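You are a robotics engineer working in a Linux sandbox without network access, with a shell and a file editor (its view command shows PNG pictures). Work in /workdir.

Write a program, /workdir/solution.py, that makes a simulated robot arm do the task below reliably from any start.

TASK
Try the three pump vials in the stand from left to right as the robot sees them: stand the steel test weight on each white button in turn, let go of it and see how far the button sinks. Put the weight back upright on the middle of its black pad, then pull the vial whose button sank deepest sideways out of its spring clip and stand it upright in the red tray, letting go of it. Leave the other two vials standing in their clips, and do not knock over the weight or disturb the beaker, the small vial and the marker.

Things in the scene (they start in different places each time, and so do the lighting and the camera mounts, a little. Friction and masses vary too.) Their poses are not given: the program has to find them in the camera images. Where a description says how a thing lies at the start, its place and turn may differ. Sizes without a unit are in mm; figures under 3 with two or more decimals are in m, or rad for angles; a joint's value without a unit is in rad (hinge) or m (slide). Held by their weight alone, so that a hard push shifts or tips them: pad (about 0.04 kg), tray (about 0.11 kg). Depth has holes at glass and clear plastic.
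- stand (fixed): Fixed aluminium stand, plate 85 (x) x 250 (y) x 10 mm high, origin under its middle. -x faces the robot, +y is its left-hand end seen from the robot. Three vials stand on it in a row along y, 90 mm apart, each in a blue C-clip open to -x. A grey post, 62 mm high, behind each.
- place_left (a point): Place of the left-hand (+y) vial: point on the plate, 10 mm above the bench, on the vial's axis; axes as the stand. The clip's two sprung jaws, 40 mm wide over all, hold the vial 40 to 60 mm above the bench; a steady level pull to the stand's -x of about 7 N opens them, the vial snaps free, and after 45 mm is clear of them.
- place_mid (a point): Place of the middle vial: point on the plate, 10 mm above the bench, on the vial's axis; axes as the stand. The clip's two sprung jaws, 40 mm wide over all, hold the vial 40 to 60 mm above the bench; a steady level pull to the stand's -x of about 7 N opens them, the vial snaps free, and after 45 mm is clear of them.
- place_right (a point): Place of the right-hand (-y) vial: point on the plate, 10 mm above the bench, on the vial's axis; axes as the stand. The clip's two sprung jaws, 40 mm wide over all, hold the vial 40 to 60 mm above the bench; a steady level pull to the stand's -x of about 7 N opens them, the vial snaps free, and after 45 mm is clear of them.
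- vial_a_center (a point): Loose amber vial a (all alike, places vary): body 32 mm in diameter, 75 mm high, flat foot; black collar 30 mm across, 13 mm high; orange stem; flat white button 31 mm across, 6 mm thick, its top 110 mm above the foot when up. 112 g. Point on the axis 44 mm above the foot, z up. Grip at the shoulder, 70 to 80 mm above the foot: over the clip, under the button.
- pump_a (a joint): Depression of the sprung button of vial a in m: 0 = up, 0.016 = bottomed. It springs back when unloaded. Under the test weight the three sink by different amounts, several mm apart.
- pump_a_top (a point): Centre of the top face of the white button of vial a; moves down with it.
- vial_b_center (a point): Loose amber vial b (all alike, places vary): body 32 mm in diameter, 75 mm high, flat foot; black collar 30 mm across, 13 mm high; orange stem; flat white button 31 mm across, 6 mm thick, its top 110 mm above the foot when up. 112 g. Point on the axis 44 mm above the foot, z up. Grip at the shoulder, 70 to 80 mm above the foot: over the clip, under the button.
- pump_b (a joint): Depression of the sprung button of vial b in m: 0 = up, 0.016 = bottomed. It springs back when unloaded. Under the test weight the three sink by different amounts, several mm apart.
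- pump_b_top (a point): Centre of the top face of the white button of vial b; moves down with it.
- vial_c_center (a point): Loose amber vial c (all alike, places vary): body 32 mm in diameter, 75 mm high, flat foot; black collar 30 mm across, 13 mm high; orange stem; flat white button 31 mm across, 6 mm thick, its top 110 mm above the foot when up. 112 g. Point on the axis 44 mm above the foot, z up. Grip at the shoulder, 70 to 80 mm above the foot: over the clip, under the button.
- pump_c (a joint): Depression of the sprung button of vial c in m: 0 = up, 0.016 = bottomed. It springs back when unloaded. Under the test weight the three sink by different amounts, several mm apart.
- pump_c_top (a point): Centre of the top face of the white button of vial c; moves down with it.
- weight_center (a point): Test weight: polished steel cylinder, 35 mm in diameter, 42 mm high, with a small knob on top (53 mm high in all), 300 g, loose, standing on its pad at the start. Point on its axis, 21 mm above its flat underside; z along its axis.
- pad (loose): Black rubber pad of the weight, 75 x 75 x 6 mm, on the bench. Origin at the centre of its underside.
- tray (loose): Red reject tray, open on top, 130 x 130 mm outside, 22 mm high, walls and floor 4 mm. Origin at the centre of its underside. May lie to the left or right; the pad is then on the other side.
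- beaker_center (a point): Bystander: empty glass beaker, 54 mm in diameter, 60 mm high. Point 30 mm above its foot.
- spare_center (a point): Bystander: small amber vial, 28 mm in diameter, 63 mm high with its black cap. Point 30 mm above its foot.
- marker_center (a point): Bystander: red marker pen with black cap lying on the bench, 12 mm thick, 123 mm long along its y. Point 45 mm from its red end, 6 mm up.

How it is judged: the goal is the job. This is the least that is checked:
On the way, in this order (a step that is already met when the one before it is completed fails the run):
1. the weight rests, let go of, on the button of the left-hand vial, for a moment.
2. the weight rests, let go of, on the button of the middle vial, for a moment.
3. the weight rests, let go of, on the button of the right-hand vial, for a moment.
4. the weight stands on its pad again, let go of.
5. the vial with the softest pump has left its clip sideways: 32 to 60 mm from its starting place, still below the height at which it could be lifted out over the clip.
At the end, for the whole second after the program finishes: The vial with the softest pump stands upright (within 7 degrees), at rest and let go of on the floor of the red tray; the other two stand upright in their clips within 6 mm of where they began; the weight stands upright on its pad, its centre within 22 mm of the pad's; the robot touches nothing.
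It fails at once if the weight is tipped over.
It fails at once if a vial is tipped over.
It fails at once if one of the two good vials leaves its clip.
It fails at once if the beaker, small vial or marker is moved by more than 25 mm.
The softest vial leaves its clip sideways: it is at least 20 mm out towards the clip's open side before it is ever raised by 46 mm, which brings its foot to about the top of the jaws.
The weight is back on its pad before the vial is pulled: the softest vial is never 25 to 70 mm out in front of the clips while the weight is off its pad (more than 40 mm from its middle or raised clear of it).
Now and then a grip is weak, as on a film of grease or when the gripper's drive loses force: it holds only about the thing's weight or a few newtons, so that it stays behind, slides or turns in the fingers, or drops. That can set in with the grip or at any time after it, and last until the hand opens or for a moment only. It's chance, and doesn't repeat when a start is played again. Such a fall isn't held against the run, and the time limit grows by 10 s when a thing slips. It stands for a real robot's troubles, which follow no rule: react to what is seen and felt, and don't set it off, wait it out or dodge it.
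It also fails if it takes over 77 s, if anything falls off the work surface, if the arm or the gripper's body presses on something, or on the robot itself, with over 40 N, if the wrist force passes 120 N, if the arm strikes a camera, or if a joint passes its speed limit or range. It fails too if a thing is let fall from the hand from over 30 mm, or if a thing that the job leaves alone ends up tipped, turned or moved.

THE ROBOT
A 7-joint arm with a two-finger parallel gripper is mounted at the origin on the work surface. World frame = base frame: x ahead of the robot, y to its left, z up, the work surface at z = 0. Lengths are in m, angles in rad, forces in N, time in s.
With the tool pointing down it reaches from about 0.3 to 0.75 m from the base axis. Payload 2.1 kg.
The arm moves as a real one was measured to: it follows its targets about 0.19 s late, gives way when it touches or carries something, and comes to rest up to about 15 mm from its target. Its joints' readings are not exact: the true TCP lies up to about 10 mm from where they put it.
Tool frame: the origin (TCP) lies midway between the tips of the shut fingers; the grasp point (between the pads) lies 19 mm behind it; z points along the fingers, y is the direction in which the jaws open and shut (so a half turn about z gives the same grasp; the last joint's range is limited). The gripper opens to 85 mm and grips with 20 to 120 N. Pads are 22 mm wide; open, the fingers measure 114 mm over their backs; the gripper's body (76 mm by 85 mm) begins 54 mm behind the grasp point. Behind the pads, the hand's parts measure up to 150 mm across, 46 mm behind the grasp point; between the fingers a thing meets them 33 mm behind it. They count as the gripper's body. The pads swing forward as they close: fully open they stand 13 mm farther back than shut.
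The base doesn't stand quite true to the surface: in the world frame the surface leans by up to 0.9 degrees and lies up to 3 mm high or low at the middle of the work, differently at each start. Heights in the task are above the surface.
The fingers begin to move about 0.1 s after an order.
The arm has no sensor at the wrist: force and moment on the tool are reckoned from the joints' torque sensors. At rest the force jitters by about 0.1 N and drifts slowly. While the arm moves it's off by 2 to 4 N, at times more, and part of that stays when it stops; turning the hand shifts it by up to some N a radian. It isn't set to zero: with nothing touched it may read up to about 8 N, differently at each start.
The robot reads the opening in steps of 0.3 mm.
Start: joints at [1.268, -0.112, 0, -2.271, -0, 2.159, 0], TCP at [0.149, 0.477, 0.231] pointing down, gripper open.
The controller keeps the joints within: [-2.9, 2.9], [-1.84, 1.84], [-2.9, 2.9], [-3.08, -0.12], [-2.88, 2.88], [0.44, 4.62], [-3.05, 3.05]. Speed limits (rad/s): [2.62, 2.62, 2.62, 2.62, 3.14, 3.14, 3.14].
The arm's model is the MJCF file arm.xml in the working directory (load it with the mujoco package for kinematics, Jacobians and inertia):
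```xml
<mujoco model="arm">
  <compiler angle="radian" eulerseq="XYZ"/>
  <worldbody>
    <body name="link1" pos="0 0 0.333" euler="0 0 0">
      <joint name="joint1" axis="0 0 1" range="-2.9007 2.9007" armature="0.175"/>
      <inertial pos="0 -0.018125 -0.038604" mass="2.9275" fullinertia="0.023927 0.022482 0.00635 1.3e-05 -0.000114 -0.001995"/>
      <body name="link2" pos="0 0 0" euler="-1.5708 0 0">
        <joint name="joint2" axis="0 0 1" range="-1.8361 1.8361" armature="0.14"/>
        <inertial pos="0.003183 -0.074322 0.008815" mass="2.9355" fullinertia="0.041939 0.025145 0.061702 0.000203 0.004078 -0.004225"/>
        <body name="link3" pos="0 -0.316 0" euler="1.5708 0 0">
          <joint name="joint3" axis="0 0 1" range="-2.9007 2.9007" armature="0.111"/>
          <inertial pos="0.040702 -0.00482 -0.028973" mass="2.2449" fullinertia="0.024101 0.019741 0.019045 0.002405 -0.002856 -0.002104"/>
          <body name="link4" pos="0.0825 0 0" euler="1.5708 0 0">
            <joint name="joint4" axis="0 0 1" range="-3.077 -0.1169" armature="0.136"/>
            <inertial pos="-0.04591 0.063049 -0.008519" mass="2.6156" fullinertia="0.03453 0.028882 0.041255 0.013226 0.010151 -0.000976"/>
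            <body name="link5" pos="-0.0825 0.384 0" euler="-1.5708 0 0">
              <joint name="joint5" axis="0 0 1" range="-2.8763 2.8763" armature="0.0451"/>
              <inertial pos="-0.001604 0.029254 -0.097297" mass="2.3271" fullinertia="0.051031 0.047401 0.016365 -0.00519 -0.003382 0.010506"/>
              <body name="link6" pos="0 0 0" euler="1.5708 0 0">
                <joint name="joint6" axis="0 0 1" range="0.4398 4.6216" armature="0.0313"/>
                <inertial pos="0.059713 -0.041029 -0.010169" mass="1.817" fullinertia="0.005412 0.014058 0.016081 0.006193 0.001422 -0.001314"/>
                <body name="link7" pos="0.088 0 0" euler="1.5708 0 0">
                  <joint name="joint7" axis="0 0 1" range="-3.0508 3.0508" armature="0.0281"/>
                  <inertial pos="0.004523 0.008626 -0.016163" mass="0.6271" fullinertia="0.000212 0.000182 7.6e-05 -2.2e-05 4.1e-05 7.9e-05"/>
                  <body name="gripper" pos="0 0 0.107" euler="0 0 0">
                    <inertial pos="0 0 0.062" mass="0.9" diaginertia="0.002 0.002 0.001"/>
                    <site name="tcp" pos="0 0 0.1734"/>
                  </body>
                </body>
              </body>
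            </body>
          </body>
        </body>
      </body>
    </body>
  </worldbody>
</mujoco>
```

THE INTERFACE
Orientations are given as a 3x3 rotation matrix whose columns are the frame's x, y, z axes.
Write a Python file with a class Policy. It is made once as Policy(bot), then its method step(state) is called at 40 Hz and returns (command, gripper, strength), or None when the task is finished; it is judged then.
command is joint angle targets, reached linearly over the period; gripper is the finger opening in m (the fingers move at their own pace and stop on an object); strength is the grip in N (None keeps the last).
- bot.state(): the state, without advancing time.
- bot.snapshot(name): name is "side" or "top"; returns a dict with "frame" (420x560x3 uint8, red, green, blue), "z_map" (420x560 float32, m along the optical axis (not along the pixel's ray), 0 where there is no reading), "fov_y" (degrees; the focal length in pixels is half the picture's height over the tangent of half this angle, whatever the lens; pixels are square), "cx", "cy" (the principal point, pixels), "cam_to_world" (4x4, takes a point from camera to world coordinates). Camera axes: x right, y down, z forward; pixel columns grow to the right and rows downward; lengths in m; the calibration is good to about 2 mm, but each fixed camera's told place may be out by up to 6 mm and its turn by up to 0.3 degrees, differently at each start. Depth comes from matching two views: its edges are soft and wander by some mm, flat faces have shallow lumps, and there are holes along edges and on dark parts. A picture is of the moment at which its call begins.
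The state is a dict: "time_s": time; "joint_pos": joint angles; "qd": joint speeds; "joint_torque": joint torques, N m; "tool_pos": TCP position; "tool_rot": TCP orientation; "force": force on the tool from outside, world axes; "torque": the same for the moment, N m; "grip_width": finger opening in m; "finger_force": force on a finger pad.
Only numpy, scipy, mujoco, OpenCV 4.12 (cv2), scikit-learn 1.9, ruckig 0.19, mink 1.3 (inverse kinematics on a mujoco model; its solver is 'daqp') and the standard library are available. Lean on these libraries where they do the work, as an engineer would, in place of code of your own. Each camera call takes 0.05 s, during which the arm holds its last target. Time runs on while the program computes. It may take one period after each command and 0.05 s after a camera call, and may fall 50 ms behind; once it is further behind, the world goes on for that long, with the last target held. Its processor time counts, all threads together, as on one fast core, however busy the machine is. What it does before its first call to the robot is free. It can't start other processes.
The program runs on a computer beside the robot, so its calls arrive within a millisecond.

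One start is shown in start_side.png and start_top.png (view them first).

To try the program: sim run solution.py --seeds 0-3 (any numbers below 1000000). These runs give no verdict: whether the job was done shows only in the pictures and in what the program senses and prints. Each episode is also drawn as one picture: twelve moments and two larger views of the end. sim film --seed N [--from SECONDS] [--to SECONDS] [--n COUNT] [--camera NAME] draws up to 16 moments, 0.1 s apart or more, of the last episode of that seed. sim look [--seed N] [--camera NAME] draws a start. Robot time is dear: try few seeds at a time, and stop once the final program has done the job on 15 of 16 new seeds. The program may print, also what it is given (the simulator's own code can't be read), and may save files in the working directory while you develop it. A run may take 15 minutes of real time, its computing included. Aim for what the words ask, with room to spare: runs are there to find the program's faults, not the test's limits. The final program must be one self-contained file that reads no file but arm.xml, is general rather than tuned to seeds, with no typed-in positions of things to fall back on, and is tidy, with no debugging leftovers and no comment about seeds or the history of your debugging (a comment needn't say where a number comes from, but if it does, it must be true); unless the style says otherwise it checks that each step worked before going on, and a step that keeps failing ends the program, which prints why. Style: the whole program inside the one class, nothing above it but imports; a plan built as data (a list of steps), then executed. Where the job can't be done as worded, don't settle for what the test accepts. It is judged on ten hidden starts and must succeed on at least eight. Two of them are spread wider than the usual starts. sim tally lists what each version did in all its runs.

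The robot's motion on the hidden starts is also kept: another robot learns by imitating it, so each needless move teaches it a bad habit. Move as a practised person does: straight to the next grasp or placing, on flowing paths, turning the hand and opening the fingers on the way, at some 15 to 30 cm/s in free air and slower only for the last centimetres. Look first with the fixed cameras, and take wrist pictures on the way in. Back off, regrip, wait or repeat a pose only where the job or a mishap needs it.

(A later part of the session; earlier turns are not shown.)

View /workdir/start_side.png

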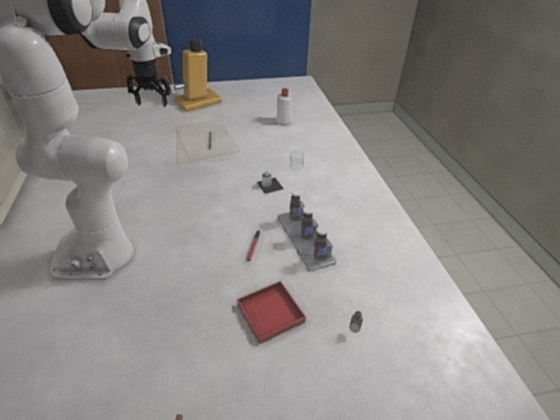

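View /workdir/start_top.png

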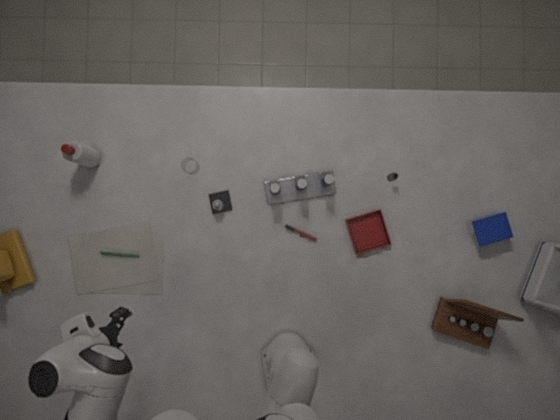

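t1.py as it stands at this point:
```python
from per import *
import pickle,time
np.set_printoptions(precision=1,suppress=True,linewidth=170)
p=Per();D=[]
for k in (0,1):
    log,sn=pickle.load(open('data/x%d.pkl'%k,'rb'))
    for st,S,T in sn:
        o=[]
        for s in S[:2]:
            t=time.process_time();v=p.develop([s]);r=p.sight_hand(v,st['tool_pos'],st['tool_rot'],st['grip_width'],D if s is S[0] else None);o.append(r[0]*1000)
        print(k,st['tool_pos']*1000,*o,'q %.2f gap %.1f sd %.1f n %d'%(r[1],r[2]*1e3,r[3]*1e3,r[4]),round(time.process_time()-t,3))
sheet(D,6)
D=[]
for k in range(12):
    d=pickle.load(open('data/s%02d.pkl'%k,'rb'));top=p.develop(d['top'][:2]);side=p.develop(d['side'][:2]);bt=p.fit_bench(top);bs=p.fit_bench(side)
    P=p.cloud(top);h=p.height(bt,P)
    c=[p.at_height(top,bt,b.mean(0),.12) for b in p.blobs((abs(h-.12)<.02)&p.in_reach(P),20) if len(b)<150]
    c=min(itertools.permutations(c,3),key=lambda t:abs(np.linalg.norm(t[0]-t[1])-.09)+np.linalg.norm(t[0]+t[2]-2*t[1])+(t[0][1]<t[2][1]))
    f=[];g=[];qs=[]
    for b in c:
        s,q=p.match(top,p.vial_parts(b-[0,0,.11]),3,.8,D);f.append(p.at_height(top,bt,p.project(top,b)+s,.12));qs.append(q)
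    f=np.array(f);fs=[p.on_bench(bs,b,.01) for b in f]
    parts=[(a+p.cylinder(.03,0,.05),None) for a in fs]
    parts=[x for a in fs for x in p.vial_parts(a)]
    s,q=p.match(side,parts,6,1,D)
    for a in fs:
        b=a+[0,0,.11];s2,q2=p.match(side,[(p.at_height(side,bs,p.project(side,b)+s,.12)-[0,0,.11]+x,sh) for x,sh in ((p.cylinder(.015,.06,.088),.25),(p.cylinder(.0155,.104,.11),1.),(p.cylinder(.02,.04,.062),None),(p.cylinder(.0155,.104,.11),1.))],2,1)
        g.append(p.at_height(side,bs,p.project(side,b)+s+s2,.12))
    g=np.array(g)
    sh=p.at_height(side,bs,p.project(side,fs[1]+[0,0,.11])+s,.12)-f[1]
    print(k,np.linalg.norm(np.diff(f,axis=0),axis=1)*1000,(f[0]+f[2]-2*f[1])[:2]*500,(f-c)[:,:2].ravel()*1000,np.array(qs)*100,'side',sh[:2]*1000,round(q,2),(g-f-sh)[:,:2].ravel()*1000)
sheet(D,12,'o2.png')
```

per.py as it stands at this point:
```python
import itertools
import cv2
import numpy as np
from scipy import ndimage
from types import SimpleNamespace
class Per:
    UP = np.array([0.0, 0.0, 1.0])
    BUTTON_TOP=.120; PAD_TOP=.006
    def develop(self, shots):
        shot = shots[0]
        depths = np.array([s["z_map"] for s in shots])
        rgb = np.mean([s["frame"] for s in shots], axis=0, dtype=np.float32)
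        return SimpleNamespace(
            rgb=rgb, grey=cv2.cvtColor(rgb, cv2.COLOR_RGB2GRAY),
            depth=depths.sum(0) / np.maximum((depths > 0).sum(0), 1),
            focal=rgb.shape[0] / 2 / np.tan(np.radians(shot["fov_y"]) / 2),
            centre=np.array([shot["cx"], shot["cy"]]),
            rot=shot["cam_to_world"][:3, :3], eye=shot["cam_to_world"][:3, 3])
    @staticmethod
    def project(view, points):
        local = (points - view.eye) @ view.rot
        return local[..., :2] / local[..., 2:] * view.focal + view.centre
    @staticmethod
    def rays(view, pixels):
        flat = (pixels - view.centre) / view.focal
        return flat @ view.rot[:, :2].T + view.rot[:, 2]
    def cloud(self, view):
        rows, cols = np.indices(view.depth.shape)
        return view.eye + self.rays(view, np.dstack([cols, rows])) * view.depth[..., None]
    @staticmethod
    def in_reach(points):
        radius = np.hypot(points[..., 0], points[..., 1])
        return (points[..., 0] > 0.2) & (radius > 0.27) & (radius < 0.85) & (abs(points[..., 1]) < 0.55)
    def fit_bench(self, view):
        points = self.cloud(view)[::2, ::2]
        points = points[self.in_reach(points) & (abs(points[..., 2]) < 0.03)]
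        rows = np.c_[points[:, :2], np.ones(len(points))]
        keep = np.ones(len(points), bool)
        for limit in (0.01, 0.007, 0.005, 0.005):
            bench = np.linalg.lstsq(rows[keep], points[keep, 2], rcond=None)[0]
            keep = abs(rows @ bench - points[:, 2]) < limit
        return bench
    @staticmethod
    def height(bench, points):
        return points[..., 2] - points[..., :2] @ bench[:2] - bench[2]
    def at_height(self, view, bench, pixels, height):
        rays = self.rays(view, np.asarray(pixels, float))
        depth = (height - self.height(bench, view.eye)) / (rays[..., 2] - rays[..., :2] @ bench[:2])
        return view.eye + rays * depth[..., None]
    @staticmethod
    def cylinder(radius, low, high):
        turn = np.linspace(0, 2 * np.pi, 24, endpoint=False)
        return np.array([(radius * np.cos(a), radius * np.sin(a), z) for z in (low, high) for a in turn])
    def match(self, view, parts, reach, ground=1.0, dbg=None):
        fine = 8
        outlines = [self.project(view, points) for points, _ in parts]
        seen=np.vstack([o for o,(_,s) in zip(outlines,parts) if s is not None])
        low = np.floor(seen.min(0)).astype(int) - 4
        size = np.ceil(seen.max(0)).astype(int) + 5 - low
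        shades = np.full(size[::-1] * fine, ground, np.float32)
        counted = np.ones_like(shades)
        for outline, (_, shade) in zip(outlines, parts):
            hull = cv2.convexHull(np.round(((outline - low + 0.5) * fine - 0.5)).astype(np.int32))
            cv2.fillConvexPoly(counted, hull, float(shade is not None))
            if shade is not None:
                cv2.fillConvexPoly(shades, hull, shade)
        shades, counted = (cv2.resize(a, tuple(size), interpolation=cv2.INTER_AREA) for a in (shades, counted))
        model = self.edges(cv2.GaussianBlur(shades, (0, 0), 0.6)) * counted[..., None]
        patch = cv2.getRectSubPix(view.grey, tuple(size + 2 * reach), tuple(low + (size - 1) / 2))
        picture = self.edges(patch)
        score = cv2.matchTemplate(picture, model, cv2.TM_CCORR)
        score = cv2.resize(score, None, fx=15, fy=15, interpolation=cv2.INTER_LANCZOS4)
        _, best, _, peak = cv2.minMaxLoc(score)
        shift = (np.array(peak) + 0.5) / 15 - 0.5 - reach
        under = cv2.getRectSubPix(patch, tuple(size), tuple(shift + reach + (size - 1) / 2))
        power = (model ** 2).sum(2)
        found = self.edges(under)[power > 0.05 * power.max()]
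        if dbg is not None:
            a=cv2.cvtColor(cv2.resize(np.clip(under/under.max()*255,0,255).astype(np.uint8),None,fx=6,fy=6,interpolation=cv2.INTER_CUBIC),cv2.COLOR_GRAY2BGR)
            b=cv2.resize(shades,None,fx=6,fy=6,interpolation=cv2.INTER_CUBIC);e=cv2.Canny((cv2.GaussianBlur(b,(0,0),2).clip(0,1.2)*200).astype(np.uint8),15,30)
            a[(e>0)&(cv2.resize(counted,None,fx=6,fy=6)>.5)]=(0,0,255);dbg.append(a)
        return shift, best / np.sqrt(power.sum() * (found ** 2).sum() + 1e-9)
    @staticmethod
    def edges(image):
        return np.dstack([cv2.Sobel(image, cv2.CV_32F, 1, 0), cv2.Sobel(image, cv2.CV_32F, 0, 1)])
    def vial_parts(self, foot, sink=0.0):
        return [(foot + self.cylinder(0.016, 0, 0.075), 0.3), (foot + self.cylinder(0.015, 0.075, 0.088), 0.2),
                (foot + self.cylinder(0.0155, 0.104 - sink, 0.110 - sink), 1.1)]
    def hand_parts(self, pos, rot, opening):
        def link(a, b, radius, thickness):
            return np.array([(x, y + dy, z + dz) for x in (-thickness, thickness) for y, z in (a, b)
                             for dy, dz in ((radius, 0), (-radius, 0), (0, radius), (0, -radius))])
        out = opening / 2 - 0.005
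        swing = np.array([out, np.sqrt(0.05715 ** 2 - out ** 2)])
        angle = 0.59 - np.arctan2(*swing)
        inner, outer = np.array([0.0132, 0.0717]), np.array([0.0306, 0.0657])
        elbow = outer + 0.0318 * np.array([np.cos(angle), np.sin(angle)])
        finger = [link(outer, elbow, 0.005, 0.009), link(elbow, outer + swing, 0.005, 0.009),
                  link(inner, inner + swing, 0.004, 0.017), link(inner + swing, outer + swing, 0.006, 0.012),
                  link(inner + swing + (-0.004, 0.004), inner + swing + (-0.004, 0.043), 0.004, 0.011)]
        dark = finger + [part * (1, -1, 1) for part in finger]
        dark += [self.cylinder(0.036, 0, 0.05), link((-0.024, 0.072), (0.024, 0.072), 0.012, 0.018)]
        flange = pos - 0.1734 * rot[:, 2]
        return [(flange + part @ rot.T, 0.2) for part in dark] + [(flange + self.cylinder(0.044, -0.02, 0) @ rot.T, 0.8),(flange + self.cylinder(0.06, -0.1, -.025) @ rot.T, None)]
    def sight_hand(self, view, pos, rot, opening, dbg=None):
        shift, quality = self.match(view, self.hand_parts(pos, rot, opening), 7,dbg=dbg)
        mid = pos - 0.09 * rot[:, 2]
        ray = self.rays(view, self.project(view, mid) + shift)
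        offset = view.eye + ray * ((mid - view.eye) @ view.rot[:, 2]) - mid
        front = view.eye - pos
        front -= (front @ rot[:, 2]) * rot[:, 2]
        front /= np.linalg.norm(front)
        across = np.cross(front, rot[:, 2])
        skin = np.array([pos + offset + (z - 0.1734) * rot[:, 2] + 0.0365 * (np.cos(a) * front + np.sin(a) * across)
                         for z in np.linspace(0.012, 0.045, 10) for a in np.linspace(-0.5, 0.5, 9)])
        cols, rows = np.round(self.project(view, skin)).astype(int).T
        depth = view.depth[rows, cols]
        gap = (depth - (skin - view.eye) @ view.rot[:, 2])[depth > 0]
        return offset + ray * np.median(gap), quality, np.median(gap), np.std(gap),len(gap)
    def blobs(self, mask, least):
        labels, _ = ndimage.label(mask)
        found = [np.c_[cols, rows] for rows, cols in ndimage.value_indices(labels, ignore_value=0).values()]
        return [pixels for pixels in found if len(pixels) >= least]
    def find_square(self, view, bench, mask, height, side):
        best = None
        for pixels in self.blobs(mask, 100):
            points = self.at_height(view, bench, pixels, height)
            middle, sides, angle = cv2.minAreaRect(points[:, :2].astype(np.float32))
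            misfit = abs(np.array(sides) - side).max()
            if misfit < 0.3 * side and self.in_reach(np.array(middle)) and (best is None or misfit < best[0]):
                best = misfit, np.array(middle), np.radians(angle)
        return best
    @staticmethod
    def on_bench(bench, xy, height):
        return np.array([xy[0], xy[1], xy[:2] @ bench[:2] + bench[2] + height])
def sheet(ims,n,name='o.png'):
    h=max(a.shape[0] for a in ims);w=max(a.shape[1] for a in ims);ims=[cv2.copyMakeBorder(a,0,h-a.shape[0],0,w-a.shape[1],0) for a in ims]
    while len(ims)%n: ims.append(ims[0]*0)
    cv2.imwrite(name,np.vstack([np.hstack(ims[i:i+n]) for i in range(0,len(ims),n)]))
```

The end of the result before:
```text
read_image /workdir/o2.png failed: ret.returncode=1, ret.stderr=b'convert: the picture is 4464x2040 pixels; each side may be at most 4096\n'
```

```bash
cd /workdir; sed -i "s/sheet(D,12,'o2.png')/sheet(D[3::4],6,'o2.png');sheet([a for i,a in enumerate(D) if i%4<3],9,'o3.png')/" t1.py; python t1.py >/dev/null
cat > calib.py <<'E'
import numpy as np, pickle, mujoco, mink, glob, sys
E
sed -n '1,/^def sheet/p' per.py | sed '$d' >> calib.py
cat >> calib.py <<'E'
class Policy(Per):
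    def __init__(s,bot):
        s.bot=bot
        s.m=mujoco.MjModel.from_xml_path('arm.xml');s.c=mink.Configuration(s.m)
        s.t=mink.FrameTask('tcp','site',1.,1.,lm_damping=1e-6);s.p=mink.PostureTask(s.m,[0,0,.02,0,0,0,0]);s.p.set_target(np.zeros(7))
        s.st=bot.state();s.c.update(s.st['joint_pos']);s.log=[];s.sn=[];s.g=s.run();s.w=.085
        s.x=np.r_[s.st['tool_pos'],1.268]
    def ik(s,x):
        c,n=np.cos(x[3]),np.sin(x[3]);R=np.array([[c,n,0],[n,-c,0],[0,0,-1.]])
        s.t.set_target(mink.SE3.from_rotation_and_translation(mink.SO3.from_matrix(R),x[:3]))
        for _ in range(3): s.c.integrate_inplace(mink.solve_ik(s.c,[s.t,s.p],1.,'daqp',1e-8),1.)
        return s.c.q.copy()
    def go(s,x,T,hold=.5,at=()):
        a=s.x;x=np.array(x);n=int(T*40)
        for i in range(1,n+1):
            if i in at: s.snap(0)
            u=i/n;s.x=a+(x-a)*(10*u**3-15*u**4+6*u**5);yield s.ik(s.x)
        for i in range(int(hold*40)): yield s.ik(s.x)
    def snap(s,top=1):
        s.sn.append((s.bot.state(),[s.bot.snapshot('side') for _ in range(1+top)],[s.bot.snapshot('top') for _ in range(top)]))
    def run(s):
        s.snap();top=s.develop(s.sn[0][2]);b=s.fit_bench(top)
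        red=cv2.morphologyEx((top.rgb[...,0]>1.5*top.rgb[...,1]+5).astype(np.uint8),cv2.MORPH_OPEN,np.ones((5,5)))
        x,y=s.find_square(top,b,red,.015,.13)[1];yaw=np.arctan2(y+.85,x-.32);s.w=.065
        yield from s.go([x,y,.2,yaw],2.5,at=(50,75,90));s.snap()
        yield from s.go([x,y,.10,yaw],1,at=(15,25,35));s.snap()
        s.w=.035;yield from s.go([x,y,.06,yaw],.7);s.snap()
        s.w=0;yield from s.go([x,y,.025,yaw],.7);f0=s.st['force'][2]
        while s.st['force'][2]-f0<8 and s.x[2]>-.04:
            s.x=s.x-[0,0,.0004,0];yield s.ik(s.x)
        yield from s.go(s.x,.1,.3);s.snap()
    def step(s,st):
        s.st=st
        q=next(s.g,None)
        if q is None:
            pickle.dump((s.log,s.sn),open('data/c%02d.pkl'%len(glob.glob('data/c*.pkl')),'wb'));return None
        s.log.append((st,q,s.x,s.w));return q,s.w,60
E
sim run calib.py --seeds 2-6
```

View /workdir/o2.png

View /workdir/o3.png

```text
seed 2: ran (11.4 s)
  peaks (forces smoothed over 0.04 s; joint_speed as a share of its limit): {'wrist_N': 4.89, 'joint_speed': 0.57}
seed 3: ran (11.45 s, 0.05 s of it while the program computed)
  peaks (forces smoothed over 0.04 s; joint_speed as a share of its limit): {'wrist_N': 4.93, 'joint_speed': 0.21}
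seed 4: ran (11.07 s, 0.05 s of it while the program computed)
  peaks (forces smoothed over 0.04 s; joint_speed as a share of its limit): {'wrist_N': 5.1, 'joint_speed': 0.25}
seed 5: ran (11.52 s, 0.05 s of it while the program computed)
  peaks (forces smoothed over 0.04 s; joint_speed as a share of its limit): {'wrist_N': 5.6, 'joint_speed': 0.64}
seed 6: ran (11.92 s)
  peaks (forces smoothed over 0.04 s; joint_speed as a share of its limit): {'wrist_N': 10.37, 'joint_speed': 0.66}
seed 2 drawn, picture: /workdir/pics/film_19_2.png
seed 3 drawn, picture: /workdir/pics/film_19_3.png
seed 4 drawn, picture: /workdir/pics/film_19_4.png
seed 5 drawn, picture: /workdir/pics/film_19_5.png
seed 6 drawn, picture: /workdir/pics/film_19_6.png
5 run
```

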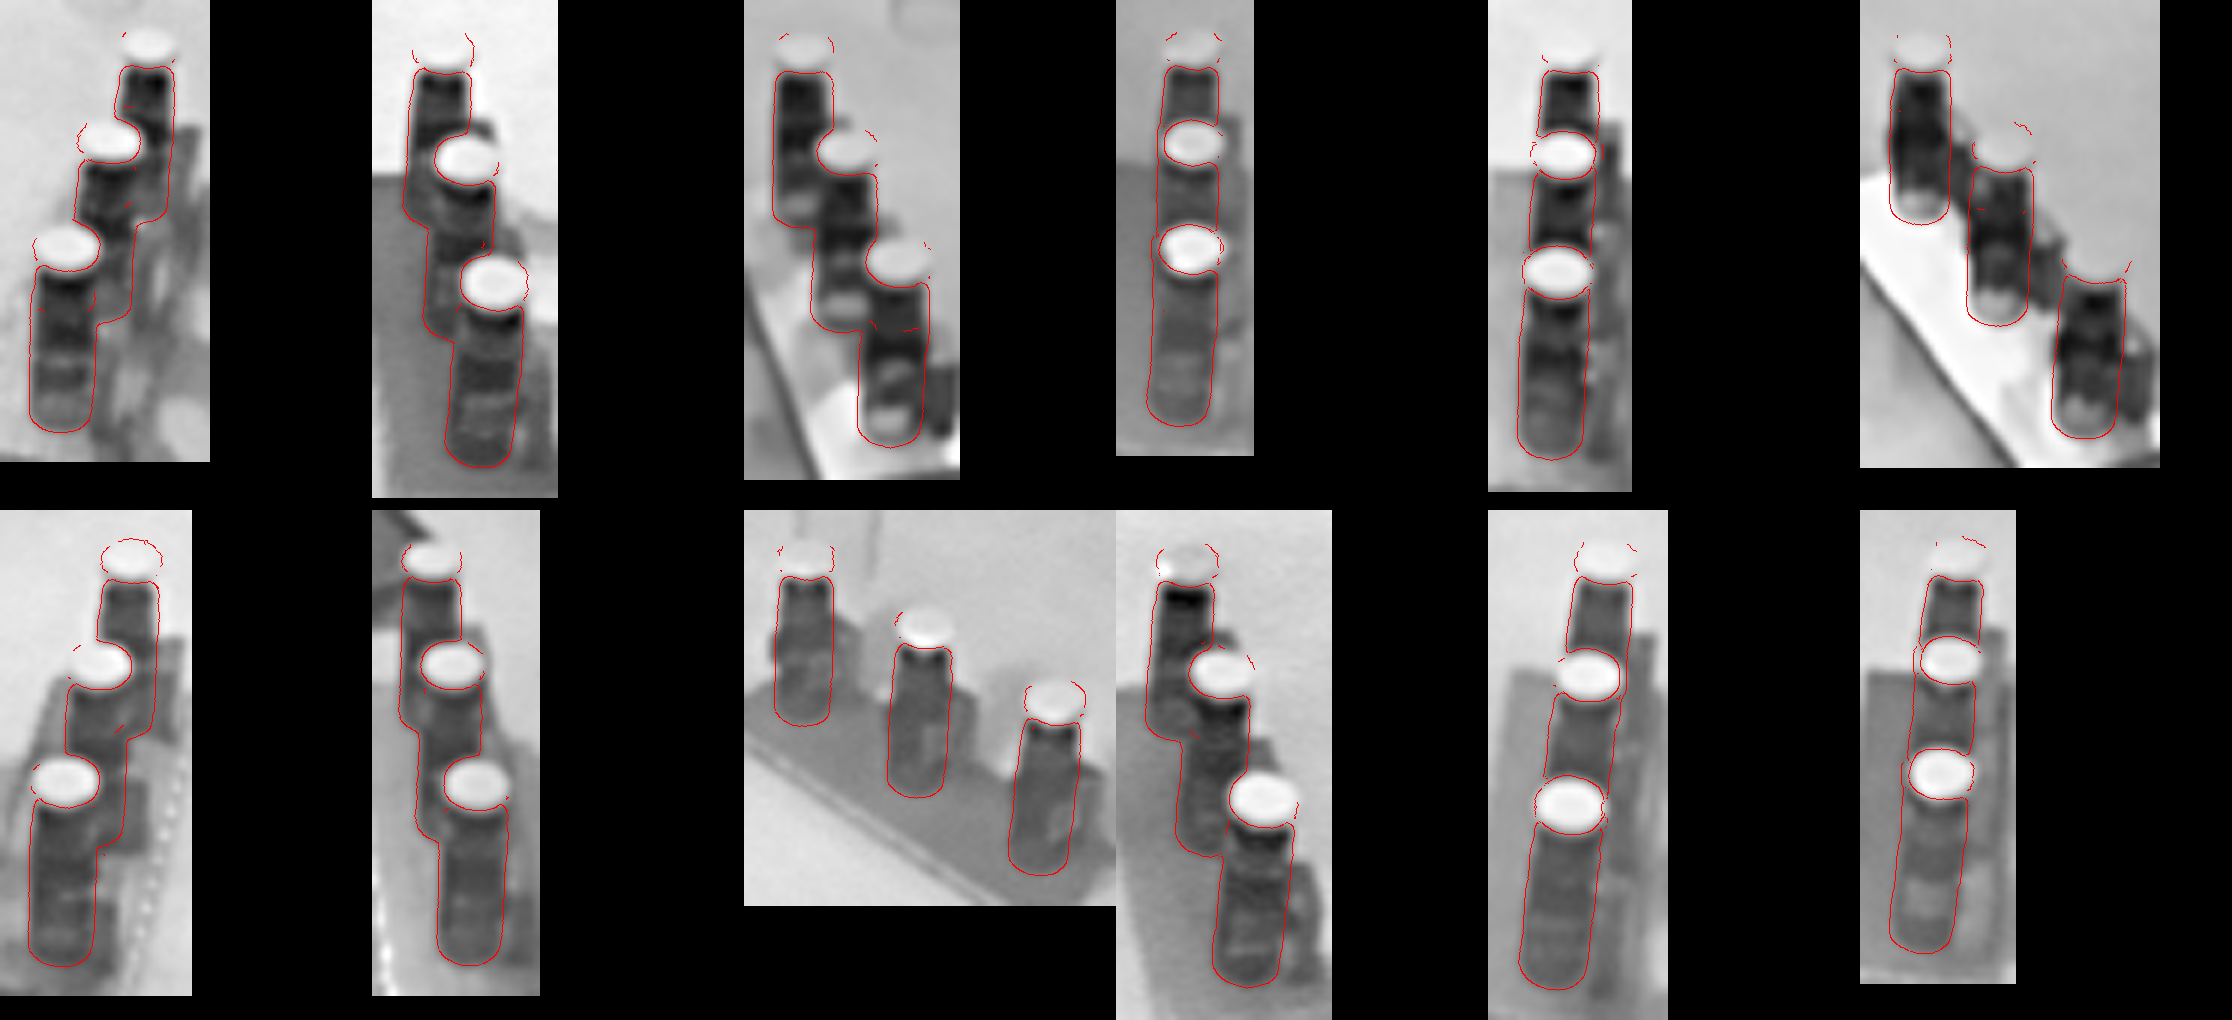

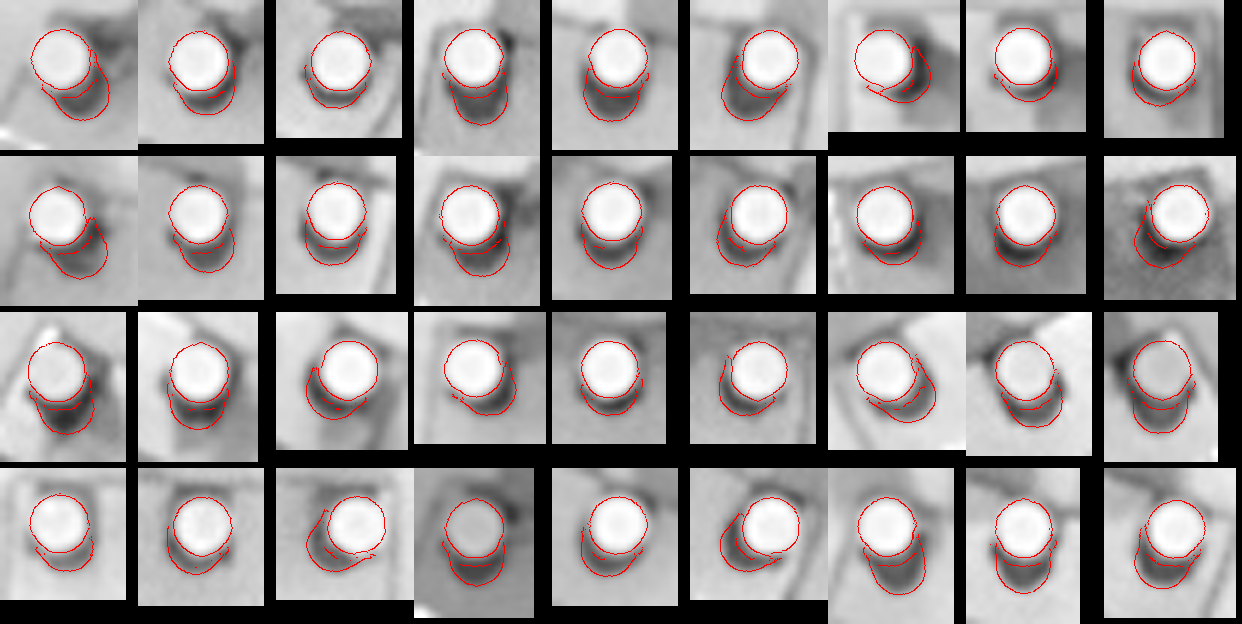

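```bash
cd /workdir; cat > t2.py <<'E'
from per import *
import pickle,time
from scipy.optimize import minimize
np.set_printoptions(precision=1,suppress=True,linewidth=170)
class P2(Per):
    th=np.array([5,9,5,4,17,6,12,4,43,36,50,72,12,18,44,-6,0.59*50,0,31.8])
    def hand_parts(self, pos, rot, opening):
        t=self.th/1000
        def link(a, b, radius, thickness):
            return np.array([(x, y + dy, z + dz) for x in (-thickness, thickness) for y, z in (a, b)
                             for dy, dz in ((radius, 0), (-radius, 0), (0, radius), (0, -radius))])
        out = opening / 2 - 0.005
        swing = np.array([out, np.sqrt(0.05715 ** 2 - out ** 2)])
        angle = t[16]*20 - np.arctan2(*swing)
        inner, outer = np.array([0.0132, 0.0717]), np.array([0.0306, 0.0657+t[17]])
        elbow = outer + t[18] * np.array([np.cos(angle), np.sin(angle)])
        finger = [link(outer, elbow, t[0], t[1]), link(elbow, outer + swing, t[2], t[1]),
                  link(inner, inner + swing, t[3], t[4]), link(inner + swing, outer + swing, t[5], t[6]),
                  link(inner + swing + (-0.004, 0.004), inner + swing + (-0.004, t[8]), t[7], 0.011)]
        dark = finger + [part * (1, -1, 1) for part in finger]
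        dark += [self.cylinder(t[9], -.01, t[10]), link((-0.024, t[11]), (0.024, t[11]), t[12], t[13])]
        flange = pos - 0.1734 * rot[:, 2]
        return [(flange + part @ rot.T, 0.2) for part in dark] + [(flange + self.cylinder(t[14], -0.02, t[15]) @ rot.T, 0.8),(flange + self.cylinder(0.06, -0.1, -.03) @ rot.T, None)]
p=P2();S=[pickle.load(open('data/c%02d.pkl'%k,'rb')) for k in range(5)]
if __name__=='__main__':
  V=[(p.develop(sn[i][1]),sn[i][0]) for log,sn in S for i in (4,8,9)]
  def cost():
    return np.mean([p.match(v,p.hand_parts(st['tool_pos'],st['tool_rot'],st['grip_width']),7)[1] for v,st in V])
  best=cost();print(best)
  for step in (2,2,1,1,1):
    for j in range(len(p.th)):
      if j in(14,):continue
      for sg in(1,-1):
        p.th[j]+=sg*step;c=cost()
        if c>best+2e-4: best=c;break
        p.th[j]-=sg*step
    print(best,p.th.tolist())
E
sed -i 's/found = self.edges(under)\[power > 0.05 \* power.max()\]/near = power > 0.02 * power.max(); found = self.edges(under)[near]; best=(found*model[near]).sum()/; s/np.sqrt(power.sum() \* /np.sqrt(power[near].sum() * /' per.py; python t2.py
```

```text
0.74019796
0.79151386 [3.0, 11.0, 5.0, 4.0, 19.0, 4.0, 10.0, 6.0, 41.0, 36.0, 52.0, 74.0, 14.0, 20.0, 44.0, -8.0, 29.5, 0.0, 31.799999999999997]
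0.8108795 [1.0, 11.0, 5.0, 4.0, 19.0, 2.0, 10.0, 6.0, 39.0, 36.0, 54.0, 74.0, 12.0, 22.0, 44.0, -8.0, 29.5, 0.0, 31.799999999999997]
0.81981015 [0.0, 12.0, 5.0, 4.0, 18.0, 2.0, 10.0, 6.0, 38.0, 36.0, 54.0, 74.0, 11.0, 22.0, 44.0, -8.0, 30.5, 0.0, 30.799999999999997]
0.82261086 [0.0, 12.0, 5.0, 4.0, 17.0, 2.0, 10.0, 6.0, 37.0, 36.0, 54.0, 75.0, 10.0, 22.0, 44.0, -8.0, 29.5, 0.0, 30.799999999999997]
0.8255478 [0.0, 12.0, 5.0, 4.0, 17.0, 2.0, 10.0, 6.0, 36.0, 36.0, 54.0, 76.0, 10.0, 22.0, 44.0, -8.0, 29.5, 0.0, 30.799999999999997]
```

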